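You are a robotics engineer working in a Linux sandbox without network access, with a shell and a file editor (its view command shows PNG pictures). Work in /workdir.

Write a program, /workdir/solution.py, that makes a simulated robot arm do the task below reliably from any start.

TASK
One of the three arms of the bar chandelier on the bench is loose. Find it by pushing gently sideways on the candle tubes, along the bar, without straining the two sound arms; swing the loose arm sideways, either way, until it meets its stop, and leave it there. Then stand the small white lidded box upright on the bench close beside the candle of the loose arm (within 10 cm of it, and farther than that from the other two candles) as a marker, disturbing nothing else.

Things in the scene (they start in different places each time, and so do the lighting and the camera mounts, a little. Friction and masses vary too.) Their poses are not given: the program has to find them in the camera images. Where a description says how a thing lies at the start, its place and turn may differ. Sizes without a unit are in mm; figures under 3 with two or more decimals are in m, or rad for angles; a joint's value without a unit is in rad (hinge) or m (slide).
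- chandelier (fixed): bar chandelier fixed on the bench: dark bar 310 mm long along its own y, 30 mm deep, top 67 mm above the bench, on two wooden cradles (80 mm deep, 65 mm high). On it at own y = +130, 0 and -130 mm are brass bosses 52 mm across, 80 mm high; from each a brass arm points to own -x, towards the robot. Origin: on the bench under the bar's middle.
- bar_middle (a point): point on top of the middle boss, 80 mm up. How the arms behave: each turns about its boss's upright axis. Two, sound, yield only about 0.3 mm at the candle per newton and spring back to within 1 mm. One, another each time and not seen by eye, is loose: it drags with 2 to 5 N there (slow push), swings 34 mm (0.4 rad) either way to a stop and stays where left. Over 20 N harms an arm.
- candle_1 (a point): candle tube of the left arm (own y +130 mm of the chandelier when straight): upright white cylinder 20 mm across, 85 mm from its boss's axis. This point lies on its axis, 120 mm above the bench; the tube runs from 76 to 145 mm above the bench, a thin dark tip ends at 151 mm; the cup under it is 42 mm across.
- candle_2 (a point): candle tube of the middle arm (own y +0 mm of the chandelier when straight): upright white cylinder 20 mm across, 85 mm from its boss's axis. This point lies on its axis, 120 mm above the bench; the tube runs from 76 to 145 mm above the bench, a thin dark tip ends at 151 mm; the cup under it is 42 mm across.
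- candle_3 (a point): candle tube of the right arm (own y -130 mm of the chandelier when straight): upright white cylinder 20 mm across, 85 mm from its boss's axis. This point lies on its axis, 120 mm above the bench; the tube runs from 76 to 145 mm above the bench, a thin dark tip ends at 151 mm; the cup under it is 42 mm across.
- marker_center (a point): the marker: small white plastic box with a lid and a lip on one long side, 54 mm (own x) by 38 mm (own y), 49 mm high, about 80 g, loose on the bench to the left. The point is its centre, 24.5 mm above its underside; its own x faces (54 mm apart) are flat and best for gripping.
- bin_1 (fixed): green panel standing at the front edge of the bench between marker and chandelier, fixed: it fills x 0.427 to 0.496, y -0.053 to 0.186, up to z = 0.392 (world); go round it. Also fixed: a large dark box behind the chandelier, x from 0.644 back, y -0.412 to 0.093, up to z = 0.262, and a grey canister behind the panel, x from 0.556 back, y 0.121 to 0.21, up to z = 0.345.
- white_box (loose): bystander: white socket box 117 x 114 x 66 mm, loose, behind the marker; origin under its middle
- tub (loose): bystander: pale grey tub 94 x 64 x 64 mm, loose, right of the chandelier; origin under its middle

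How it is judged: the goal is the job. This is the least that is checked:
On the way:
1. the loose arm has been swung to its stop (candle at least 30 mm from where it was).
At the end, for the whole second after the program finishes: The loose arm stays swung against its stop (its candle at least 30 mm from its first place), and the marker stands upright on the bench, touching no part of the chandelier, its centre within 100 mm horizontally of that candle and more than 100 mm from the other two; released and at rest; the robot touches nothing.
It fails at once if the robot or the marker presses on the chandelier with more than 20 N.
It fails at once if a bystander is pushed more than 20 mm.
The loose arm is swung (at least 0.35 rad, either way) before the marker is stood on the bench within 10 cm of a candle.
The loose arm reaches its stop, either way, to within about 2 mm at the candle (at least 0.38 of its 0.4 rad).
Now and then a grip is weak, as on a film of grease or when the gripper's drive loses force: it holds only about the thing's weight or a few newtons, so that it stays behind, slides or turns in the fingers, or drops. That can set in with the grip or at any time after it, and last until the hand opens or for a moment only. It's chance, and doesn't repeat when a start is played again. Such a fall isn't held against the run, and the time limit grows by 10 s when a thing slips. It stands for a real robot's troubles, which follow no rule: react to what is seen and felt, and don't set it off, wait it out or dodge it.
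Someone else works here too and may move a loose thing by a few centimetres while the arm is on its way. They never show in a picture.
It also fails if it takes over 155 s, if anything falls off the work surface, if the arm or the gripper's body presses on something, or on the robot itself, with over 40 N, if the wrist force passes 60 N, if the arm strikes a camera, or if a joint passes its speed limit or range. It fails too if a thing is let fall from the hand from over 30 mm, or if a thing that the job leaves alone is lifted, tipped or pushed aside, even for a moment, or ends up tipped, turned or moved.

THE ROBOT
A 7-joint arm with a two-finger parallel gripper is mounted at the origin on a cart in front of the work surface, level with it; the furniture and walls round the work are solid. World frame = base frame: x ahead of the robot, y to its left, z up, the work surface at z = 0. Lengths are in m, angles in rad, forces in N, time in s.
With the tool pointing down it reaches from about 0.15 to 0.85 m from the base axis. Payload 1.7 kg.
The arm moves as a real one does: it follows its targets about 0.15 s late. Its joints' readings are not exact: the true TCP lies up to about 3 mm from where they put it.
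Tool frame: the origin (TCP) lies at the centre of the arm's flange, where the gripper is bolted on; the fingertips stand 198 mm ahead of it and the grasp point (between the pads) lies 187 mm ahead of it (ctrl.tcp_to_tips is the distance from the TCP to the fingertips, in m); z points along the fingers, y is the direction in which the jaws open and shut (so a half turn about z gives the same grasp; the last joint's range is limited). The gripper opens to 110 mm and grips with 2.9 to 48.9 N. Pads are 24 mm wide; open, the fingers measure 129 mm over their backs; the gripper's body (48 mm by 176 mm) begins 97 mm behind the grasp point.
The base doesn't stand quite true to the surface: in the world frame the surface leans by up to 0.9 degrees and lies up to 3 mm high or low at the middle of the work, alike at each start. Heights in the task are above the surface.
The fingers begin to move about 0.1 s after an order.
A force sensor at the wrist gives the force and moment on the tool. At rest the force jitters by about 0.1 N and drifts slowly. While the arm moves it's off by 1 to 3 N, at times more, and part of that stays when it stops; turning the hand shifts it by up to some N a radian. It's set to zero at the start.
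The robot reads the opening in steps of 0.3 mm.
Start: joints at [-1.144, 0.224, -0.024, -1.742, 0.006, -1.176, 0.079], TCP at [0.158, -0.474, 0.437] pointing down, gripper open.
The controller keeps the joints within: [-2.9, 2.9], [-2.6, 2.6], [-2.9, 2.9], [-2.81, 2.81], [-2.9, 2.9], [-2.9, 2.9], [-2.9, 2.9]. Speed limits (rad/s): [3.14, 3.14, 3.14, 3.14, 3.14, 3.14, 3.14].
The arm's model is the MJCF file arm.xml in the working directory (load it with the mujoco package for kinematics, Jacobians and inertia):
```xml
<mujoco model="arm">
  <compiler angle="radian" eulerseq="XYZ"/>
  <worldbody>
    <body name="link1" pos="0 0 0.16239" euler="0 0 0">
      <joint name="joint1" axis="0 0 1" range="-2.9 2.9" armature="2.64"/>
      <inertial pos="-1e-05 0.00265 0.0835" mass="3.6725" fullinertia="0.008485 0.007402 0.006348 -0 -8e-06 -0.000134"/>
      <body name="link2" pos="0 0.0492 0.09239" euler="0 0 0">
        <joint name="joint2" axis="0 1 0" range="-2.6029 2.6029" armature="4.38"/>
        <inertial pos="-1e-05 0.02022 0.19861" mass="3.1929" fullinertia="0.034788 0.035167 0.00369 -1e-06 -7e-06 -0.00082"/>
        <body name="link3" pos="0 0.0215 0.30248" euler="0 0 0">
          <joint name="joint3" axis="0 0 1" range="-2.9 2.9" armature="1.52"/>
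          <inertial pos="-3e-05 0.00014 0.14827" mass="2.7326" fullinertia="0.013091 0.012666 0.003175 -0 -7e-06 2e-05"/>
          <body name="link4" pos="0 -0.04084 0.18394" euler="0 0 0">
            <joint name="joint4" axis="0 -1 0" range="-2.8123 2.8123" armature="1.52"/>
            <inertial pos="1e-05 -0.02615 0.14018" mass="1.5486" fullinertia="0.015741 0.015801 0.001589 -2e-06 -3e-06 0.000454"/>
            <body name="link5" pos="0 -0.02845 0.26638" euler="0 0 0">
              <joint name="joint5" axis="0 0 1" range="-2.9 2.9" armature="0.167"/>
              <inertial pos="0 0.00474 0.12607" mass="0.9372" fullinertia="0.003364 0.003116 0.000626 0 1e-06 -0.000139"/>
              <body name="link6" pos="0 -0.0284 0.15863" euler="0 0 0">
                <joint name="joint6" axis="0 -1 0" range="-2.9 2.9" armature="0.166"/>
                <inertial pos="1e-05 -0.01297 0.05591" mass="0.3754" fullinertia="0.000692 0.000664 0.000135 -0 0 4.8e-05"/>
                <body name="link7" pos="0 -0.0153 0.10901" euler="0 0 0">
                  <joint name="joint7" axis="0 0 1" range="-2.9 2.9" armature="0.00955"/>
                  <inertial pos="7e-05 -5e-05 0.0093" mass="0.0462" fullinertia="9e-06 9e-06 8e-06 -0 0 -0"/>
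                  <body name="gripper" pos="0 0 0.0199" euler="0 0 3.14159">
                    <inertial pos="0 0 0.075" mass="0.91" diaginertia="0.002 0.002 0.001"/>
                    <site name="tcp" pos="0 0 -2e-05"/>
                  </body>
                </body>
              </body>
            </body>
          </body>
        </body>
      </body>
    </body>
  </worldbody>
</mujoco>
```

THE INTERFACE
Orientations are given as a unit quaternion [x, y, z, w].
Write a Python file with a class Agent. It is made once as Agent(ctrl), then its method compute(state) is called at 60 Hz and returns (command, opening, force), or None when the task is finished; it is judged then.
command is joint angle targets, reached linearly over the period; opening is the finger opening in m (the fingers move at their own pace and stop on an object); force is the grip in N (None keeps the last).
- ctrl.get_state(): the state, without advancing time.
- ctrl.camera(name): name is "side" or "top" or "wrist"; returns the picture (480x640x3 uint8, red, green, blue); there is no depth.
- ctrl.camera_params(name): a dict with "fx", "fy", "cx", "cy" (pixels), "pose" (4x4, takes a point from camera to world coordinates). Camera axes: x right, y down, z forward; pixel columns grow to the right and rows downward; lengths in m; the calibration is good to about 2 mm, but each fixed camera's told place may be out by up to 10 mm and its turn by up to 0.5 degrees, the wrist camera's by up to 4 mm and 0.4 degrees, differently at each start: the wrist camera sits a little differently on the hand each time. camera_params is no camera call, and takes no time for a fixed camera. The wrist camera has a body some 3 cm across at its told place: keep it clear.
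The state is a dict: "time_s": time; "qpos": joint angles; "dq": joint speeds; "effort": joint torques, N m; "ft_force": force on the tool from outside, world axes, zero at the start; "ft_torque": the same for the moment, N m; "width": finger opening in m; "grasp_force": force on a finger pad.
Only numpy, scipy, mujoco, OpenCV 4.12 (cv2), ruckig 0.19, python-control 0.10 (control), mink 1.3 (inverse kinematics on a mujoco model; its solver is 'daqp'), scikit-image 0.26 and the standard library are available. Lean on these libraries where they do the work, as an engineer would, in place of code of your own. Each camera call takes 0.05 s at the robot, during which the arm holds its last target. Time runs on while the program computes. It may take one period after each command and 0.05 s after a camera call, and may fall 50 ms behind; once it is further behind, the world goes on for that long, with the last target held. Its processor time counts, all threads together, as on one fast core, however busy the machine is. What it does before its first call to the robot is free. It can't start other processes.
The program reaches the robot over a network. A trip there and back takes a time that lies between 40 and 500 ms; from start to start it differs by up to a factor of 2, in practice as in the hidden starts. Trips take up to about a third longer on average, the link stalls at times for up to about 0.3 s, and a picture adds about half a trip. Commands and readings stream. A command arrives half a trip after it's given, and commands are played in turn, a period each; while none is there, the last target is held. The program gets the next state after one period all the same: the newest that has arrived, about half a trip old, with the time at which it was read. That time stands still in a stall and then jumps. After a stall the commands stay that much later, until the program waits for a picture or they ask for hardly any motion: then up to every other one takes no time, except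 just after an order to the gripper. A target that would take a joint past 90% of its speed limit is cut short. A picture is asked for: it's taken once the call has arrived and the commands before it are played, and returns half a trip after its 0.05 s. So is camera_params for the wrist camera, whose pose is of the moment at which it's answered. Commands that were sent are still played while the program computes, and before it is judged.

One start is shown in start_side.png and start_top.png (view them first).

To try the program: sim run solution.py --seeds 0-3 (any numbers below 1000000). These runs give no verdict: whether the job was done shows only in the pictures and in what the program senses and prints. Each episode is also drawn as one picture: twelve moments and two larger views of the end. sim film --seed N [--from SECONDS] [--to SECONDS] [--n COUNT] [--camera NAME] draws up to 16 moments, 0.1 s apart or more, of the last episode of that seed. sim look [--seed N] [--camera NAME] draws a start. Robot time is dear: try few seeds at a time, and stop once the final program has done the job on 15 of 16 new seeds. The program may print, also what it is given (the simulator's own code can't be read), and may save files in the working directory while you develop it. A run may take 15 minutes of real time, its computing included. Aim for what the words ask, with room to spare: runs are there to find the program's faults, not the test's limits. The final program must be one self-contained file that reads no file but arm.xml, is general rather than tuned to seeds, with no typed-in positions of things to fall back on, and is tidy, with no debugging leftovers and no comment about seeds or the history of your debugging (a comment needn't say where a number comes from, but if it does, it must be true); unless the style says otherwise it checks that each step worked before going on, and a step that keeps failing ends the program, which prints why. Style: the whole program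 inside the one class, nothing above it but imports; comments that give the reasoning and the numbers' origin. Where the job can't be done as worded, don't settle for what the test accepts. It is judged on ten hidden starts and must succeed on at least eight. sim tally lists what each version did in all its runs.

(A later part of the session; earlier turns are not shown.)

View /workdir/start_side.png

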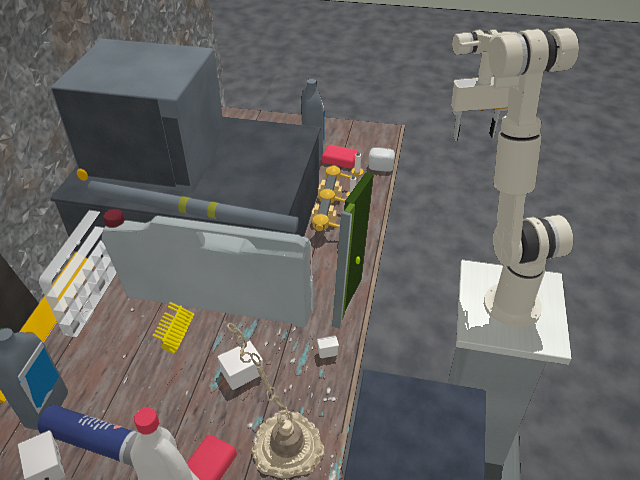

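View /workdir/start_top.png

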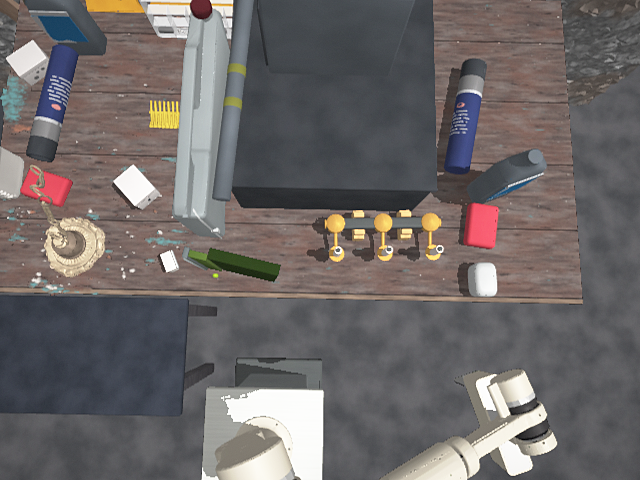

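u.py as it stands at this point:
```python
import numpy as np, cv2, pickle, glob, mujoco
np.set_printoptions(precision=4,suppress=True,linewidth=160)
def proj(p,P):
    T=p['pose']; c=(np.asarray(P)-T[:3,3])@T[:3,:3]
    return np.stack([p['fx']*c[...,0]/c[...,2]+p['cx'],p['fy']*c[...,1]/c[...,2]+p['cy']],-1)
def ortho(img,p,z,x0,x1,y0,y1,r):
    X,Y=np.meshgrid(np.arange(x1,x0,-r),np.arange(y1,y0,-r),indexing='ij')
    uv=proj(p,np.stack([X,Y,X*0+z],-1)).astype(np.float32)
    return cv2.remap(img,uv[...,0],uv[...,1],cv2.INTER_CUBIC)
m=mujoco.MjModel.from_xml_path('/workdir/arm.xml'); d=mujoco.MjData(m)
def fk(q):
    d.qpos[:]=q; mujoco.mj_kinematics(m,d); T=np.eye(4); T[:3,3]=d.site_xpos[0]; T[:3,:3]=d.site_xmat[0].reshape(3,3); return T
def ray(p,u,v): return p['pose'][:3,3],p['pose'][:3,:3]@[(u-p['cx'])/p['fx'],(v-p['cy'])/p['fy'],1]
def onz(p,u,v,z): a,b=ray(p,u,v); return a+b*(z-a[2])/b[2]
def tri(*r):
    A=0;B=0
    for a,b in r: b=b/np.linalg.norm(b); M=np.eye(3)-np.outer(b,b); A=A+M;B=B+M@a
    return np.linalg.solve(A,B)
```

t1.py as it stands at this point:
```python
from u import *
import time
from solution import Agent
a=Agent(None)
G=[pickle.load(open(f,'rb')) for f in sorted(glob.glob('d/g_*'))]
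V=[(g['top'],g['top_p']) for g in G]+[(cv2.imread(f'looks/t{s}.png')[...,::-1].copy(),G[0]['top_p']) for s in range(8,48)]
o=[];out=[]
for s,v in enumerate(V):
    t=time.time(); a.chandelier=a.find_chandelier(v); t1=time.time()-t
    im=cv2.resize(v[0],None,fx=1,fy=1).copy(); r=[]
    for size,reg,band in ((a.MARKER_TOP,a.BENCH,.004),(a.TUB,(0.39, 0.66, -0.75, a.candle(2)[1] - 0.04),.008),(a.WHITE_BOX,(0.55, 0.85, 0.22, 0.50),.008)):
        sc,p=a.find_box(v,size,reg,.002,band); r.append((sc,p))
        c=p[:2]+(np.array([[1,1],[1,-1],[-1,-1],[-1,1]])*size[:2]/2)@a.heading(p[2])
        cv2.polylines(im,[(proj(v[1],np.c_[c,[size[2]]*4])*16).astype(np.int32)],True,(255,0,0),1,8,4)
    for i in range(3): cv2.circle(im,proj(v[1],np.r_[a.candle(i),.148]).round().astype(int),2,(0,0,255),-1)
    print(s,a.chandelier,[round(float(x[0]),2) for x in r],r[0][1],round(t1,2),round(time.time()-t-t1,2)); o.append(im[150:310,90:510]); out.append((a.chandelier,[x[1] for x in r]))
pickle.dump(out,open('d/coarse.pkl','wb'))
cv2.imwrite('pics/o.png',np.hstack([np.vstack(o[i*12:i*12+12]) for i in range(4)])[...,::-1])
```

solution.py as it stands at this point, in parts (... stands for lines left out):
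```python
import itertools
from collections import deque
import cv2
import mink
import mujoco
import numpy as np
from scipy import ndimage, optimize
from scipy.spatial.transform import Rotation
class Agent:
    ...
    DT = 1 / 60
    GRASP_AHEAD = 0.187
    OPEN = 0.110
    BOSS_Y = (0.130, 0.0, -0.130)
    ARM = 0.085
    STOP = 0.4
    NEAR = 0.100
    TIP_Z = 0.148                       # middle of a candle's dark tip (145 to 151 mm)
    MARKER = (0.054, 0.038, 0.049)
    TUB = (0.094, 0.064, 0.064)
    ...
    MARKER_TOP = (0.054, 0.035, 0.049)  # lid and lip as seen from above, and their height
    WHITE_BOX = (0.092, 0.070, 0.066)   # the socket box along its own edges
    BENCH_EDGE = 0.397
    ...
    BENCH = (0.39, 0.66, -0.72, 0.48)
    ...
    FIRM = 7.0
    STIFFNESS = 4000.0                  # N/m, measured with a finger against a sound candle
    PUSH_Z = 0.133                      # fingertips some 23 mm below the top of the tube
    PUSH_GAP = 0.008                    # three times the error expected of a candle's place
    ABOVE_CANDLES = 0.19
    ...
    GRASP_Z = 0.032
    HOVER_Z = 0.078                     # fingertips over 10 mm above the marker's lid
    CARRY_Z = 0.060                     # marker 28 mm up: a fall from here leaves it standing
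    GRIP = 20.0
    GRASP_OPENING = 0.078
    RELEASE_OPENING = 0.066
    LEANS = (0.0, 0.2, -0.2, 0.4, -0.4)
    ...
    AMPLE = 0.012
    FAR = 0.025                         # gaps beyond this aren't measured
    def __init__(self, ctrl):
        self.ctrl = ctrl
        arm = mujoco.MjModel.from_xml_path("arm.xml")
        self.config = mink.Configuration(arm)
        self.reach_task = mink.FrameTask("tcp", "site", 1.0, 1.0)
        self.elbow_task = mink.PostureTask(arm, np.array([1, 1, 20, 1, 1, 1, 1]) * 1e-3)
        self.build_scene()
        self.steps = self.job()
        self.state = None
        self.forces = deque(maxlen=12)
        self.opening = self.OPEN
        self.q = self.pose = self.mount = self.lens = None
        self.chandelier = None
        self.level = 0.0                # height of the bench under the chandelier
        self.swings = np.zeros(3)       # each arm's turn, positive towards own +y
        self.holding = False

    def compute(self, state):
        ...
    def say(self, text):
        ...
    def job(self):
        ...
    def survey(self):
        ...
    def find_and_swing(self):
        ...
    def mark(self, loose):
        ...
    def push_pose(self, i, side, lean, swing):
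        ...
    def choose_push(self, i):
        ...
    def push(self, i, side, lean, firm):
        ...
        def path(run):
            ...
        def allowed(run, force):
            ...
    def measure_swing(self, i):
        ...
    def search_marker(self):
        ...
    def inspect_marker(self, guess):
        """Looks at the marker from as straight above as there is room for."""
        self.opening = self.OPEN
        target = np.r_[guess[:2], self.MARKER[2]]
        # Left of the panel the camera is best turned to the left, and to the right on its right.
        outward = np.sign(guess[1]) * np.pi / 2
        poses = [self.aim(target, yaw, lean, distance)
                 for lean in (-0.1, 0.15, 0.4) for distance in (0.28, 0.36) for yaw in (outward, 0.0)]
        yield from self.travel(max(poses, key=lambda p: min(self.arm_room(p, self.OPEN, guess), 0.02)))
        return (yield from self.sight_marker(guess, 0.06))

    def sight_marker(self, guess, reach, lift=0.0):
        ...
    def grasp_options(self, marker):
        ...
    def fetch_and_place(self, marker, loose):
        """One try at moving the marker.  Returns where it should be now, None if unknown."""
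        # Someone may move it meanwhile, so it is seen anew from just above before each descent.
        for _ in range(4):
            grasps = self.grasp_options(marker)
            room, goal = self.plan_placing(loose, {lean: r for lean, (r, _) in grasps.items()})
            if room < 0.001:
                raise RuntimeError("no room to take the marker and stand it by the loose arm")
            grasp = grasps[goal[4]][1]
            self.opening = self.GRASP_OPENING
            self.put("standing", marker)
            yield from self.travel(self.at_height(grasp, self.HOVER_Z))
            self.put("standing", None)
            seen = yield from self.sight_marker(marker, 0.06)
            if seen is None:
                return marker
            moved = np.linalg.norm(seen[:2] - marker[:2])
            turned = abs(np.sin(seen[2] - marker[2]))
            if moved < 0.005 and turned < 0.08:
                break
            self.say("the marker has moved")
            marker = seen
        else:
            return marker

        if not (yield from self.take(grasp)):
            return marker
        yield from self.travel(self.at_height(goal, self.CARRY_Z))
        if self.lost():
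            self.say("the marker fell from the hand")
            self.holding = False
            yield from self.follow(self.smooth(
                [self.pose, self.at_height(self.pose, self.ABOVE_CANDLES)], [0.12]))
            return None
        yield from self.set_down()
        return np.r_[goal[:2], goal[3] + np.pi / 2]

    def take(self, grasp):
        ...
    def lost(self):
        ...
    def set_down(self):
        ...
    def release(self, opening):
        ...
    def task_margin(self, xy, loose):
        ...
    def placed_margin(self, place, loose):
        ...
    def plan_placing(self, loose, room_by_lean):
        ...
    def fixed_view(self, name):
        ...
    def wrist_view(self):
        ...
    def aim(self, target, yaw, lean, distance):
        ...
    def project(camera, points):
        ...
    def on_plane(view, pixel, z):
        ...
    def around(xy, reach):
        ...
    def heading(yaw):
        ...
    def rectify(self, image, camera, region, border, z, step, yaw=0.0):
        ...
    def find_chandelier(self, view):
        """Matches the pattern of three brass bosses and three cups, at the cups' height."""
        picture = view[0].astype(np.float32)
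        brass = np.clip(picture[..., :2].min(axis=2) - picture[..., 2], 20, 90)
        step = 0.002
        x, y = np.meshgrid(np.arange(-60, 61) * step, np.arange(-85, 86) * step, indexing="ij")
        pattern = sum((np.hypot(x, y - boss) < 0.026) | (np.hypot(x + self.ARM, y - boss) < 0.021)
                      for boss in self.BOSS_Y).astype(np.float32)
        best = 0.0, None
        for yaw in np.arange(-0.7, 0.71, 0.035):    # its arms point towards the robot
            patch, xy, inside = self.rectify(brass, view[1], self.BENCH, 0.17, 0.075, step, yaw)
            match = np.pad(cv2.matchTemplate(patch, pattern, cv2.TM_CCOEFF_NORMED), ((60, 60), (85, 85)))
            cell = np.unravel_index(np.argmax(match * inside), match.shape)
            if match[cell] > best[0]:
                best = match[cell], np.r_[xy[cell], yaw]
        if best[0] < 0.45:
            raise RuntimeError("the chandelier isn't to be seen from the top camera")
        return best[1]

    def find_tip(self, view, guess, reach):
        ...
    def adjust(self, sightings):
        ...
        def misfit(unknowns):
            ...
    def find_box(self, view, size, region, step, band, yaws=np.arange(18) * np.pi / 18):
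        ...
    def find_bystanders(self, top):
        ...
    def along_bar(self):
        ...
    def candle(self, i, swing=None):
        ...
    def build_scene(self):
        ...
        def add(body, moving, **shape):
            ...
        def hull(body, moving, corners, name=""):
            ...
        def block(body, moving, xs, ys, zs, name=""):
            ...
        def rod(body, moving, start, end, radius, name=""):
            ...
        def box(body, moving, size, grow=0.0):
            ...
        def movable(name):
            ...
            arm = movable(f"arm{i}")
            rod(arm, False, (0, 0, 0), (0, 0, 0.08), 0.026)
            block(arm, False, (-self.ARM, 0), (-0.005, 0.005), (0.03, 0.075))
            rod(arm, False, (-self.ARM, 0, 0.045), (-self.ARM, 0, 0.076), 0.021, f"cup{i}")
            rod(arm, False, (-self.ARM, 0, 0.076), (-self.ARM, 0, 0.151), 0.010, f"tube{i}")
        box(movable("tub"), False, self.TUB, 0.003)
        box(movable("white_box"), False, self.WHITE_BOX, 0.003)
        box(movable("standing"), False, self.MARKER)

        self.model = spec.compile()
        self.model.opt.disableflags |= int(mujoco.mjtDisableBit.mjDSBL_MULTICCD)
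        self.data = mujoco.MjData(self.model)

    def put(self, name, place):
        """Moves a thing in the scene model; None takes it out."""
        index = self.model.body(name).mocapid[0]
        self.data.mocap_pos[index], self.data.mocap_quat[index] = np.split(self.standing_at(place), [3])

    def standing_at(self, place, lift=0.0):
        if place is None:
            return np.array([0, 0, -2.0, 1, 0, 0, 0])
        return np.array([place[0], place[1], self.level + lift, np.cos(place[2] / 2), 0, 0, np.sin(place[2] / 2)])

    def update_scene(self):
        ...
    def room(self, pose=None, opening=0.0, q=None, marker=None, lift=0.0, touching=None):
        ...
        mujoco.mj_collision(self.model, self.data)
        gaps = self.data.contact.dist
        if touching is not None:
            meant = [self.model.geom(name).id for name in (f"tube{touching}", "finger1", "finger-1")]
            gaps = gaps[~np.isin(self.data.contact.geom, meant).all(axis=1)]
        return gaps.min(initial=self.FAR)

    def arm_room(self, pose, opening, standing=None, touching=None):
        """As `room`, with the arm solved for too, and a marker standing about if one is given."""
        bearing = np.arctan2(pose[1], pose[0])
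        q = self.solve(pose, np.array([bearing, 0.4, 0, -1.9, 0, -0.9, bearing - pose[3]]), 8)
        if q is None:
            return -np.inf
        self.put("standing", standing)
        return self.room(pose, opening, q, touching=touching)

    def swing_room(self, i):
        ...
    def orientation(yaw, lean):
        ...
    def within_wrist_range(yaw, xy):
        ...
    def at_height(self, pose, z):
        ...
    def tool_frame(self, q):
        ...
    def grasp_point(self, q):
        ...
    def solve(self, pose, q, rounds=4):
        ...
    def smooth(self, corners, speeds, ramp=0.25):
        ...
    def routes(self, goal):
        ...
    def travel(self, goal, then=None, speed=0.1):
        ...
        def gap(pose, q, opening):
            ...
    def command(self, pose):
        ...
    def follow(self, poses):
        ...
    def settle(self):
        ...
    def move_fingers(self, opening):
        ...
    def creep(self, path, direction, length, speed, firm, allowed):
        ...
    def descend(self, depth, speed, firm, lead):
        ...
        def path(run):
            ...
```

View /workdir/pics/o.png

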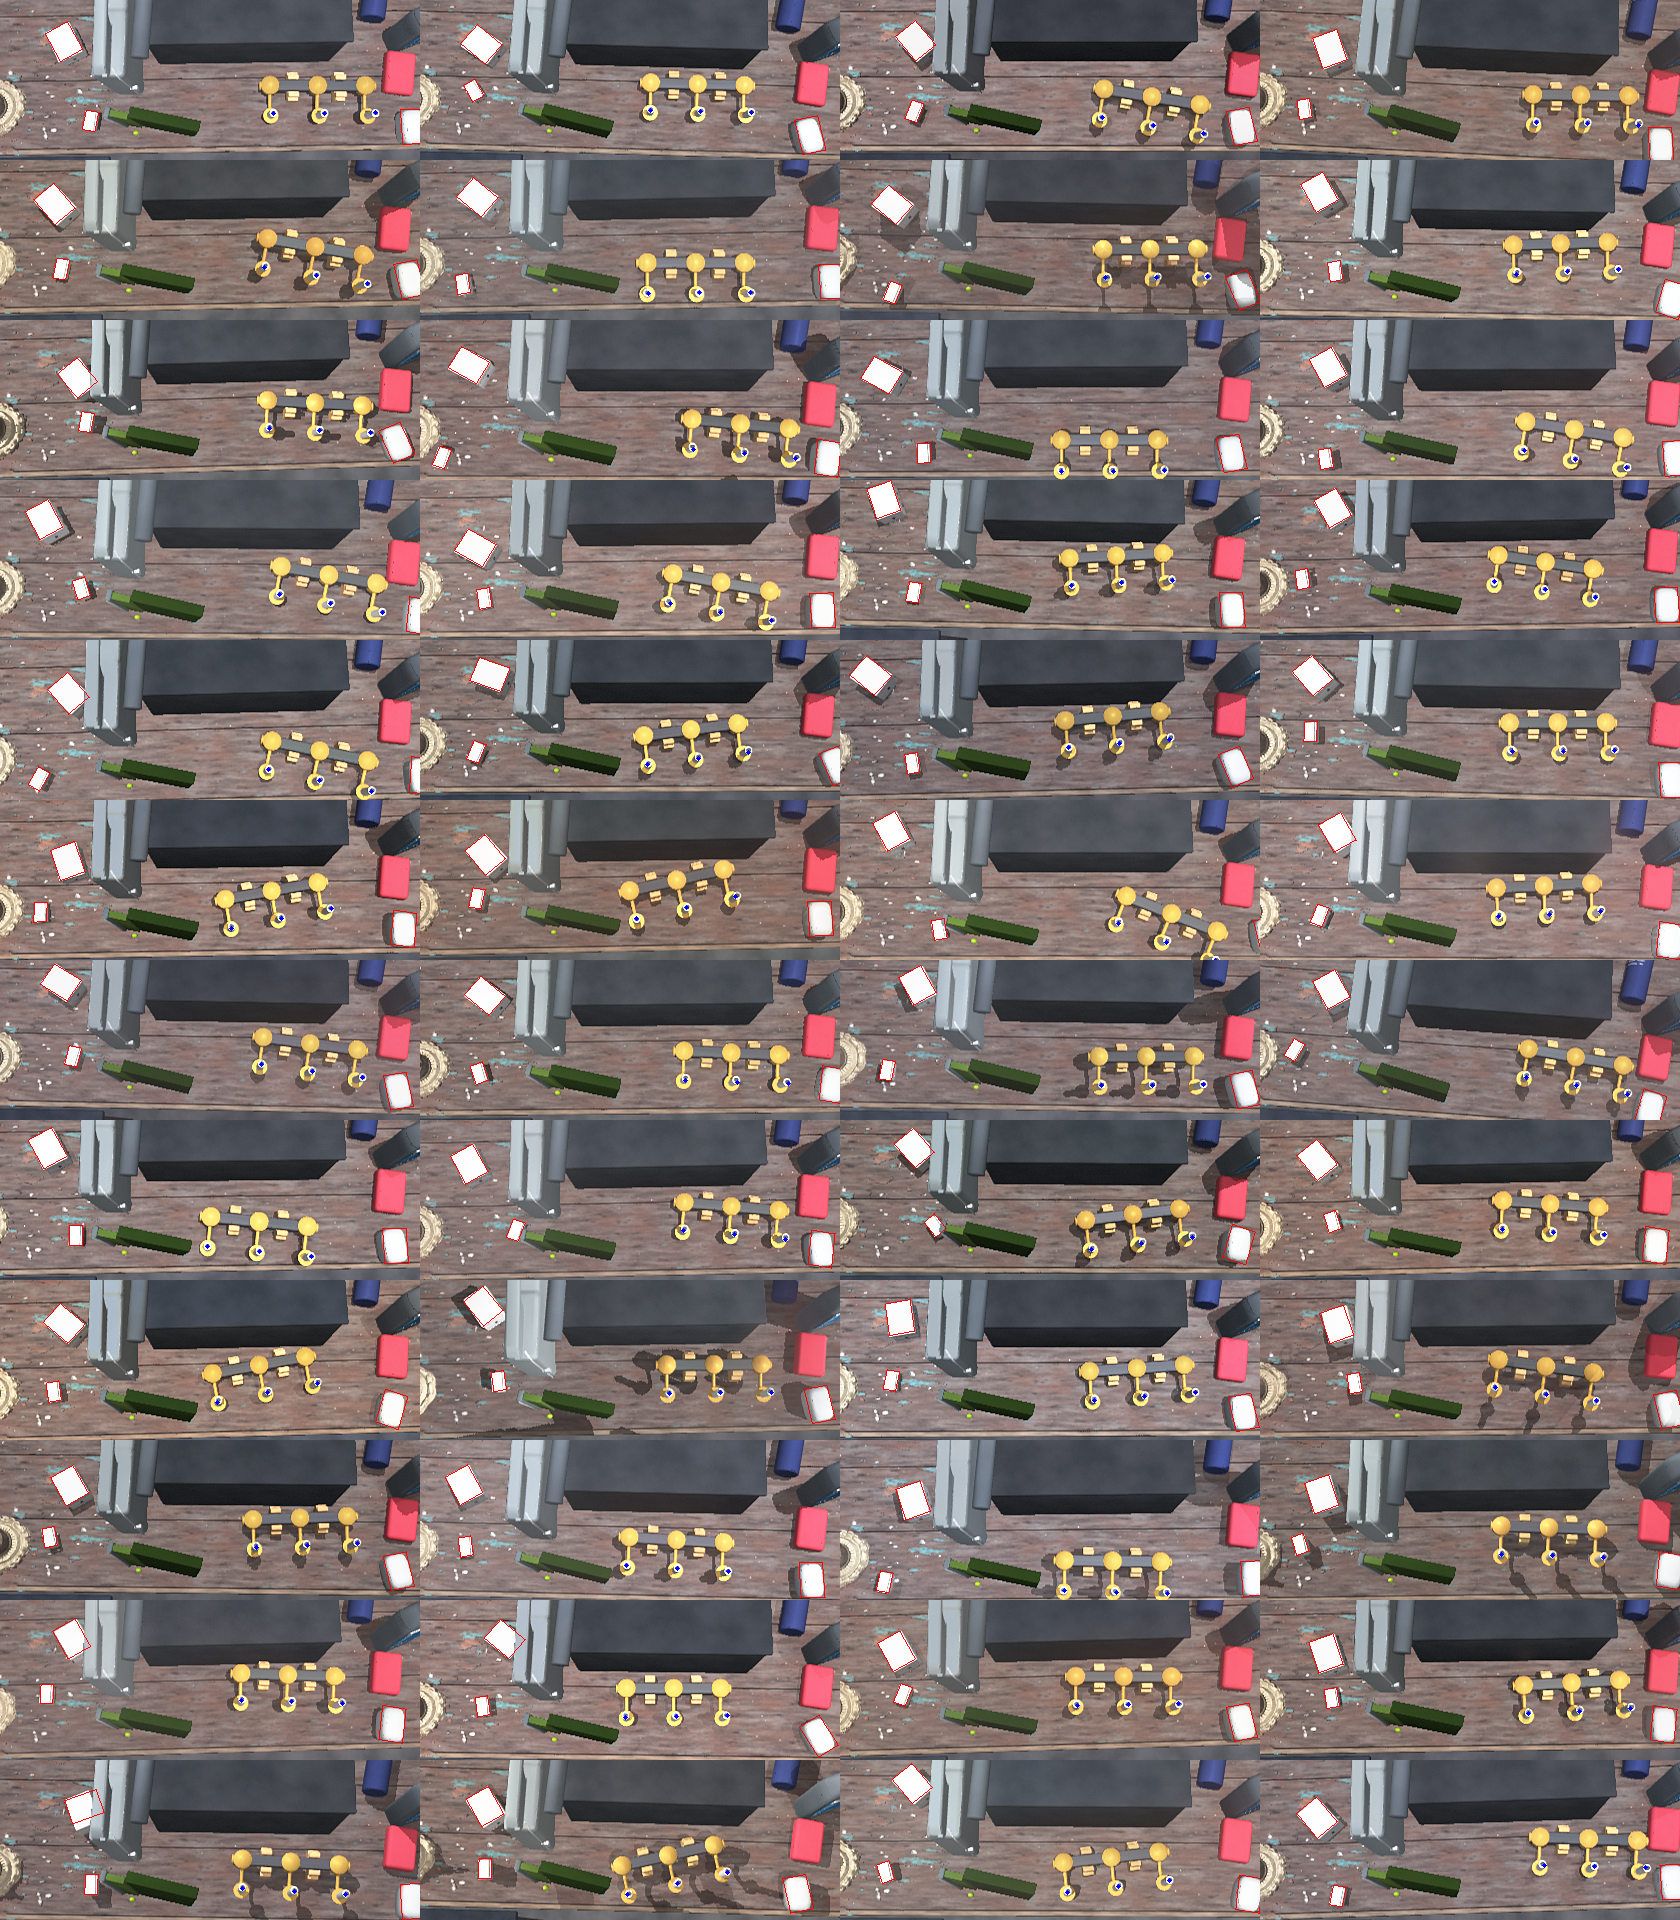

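```bash
cd /workdir; python - <<'E'
s=open('solution.py').read()
def R(a,b):
    global s
    assert s.count(a)==1,a
    s=s.replace(a,b)
R('''            self.put("standing", marker)
''','')
R('''            self.put("standing", None)
''','')
R('''        self.put("standing", standing)
''','')
R('''        box(movable("standing"), False, self.MARKER)
''','')
R("self.arm_room(p, self.OPEN, guess)","self.arm_room(p, self.OPEN)")
R("opening, standing=None, touching=None","opening, touching=None")
R("with the arm solved for too, and a marker standing about if one is given.","with the arm solved for too.")
R('''        """Moves a thing in the scene model; None takes it out."""\n''','')
R('''        if place is None:
            return np.array([0, 0, -2.0, 1, 0, 0, 0])
''','')
R('''        step = 0.002
        x, y = np.meshgrid(np.arange(-60, 61) * step, np.arange(-85, 86) * step, indexing="ij")''','''        step = 0.003
        x, y = np.meshgrid(np.arange(-40, 41) * step, np.arange(-56, 57) * step, indexing="ij")''')
R("((60, 60), (85, 85))","((40, 40), (56, 56))")
R("np.arange(-0.7, 0.71, 0.035)","np.arange(-0.7, 0.71, 0.05)")
R("        self.ctrl = ctrl\n","        self.ctrl = ctrl\n        cv2.setNumThreads(1)\n")
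open('solution.py','w').write(s)
E
cat > t2.py <<'E'
from u import *
import time,sys
from solution import Agent
C=pickle.load(open('d/coarse.pkl','rb'))
G=pickle.load(open(sorted(glob.glob('d/g_*'))[0],'rb'))
def drive(a,g):
    n=0
    for _ in g: n+=1; a.state={'width':a.MARKER[0] if a.holding else a.opening,'qpos':a.q,'time_s':0}
    return n/60
def jump(a,p):
    b=np.arctan2(p[1],p[0]); a.pose=p; a.q=a.solve(p,np.array([b,.4,0,-1.9,0,-.9,b-p[3]]),10)
for s in range(int(sys.argv[1]),48,4):
  ch,(mk,tub,wb)=C[s]
  for i in range(3):
    a=Agent(None); a.chandelier=ch; a.update_scene(); a.put('tub',tub); a.put('white_box',wb); a.forces.append(np.zeros(3))
    a.mount=np.linalg.inv(fk(G['st']['qpos']))@G['wrist_p']['pose']
    t=time.process_time(); msg=''
    try:
        side,lean=a.choose_push(i); t1=time.process_time()-t
        a.swings[i]=side*.4; a.update_scene(); sw=a.swing_room(i)
        gr=a.grasp_options(mk); room,goal=a.plan_placing(i,{l:r for l,(r,_) in gr.items()})
        msg=f'side {side} lean {lean} swing {sw*1e3:.0f} room {room*1e3:.1f} goal {goal} t {t1:.1f}'
        if goal is not None:
            g=gr[goal[4]][1]; jump(a,a.at_height(g,a.CARRY_Z)); a.holding=True; a.state={'width':.054}
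            t=time.process_time(); zs=[]; cmd=a.command; a.command=lambda p:(zs.append(p),cmd(p))
            T=drive(a,a.travel(a.at_height(goal,a.CARRY_Z))); zs=np.array(zs)
            msg+=f' carry {T:.1f}s off {np.sum(zs[:,0]<.4)/60:.1f} zmax {zs[:,2].max():.2f} lane {zs[:,0].min():.2f} cpu {time.process_time()-t:.1f}'
    except RuntimeError as e: msg+=' FAIL '+str(e)
    print(s,i+1,a.candle(i,0).round(3),msg,flush=True)
E
export OMP_NUM_THREADS=1; for k in 0 1 2 3; do python t2.py $k > d/t2_$k.txt 2>&1 & done; wait; cat d/t2_*.txt | sort -n
```

```text
                                                            ~~~~~~~~~^^^
                                                            ~~~~~~~~~^^^
                                                            ~~~~~~~~~^^^
                                                            ~~~~~~~~~^^^
    gr=a.grasp_options(mk); room,goal=a.plan_placing(i,{l:r for l,(r,_) in gr.items()})
    gr=a.grasp_options(mk); room,goal=a.plan_placing(i,{l:r for l,(r,_) in gr.items()})
    gr=a.grasp_options(mk); room,goal=a.plan_placing(i,{l:r for l,(r,_) in gr.items()})
    gr=a.grasp_options(mk); room,goal=a.plan_placing(i,{l:r for l,(r,_) in gr.items()})
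    room = min(room, 1.5 * self.AMPLE) - 0.0002 * abs(yaw - self.pose[3])
    room = min(room, 1.5 * self.AMPLE) - 0.0002 * abs(yaw - self.pose[3])
    room = min(room, 1.5 * self.AMPLE) - 0.0002 * abs(yaw - self.pose[3])
    room = min(room, 1.5 * self.AMPLE) - 0.0002 * abs(yaw - self.pose[3])
  File "/workdir/solution.py", line 301, in grasp_options
  File "/workdir/solution.py", line 301, in grasp_options
  File "/workdir/solution.py", line 301, in grasp_options
  File "/workdir/solution.py", line 301, in grasp_options
  File "/workdir/t2.py", line 21, in <module>
  File "/workdir/t2.py", line 21, in <module>
  File "/workdir/t2.py", line 21, in <module>
  File "/workdir/t2.py", line 21, in <module>
Traceback (most recent call last):
Traceback (most recent call last):
Traceback (most recent call last):
Traceback (most recent call last):
TypeError: 'NoneType' object is not subscriptable
TypeError: 'NoneType' object is not subscriptable
TypeError: 'NoneType' object is not subscriptable
TypeError: 'NoneType' object is not subscriptable
```

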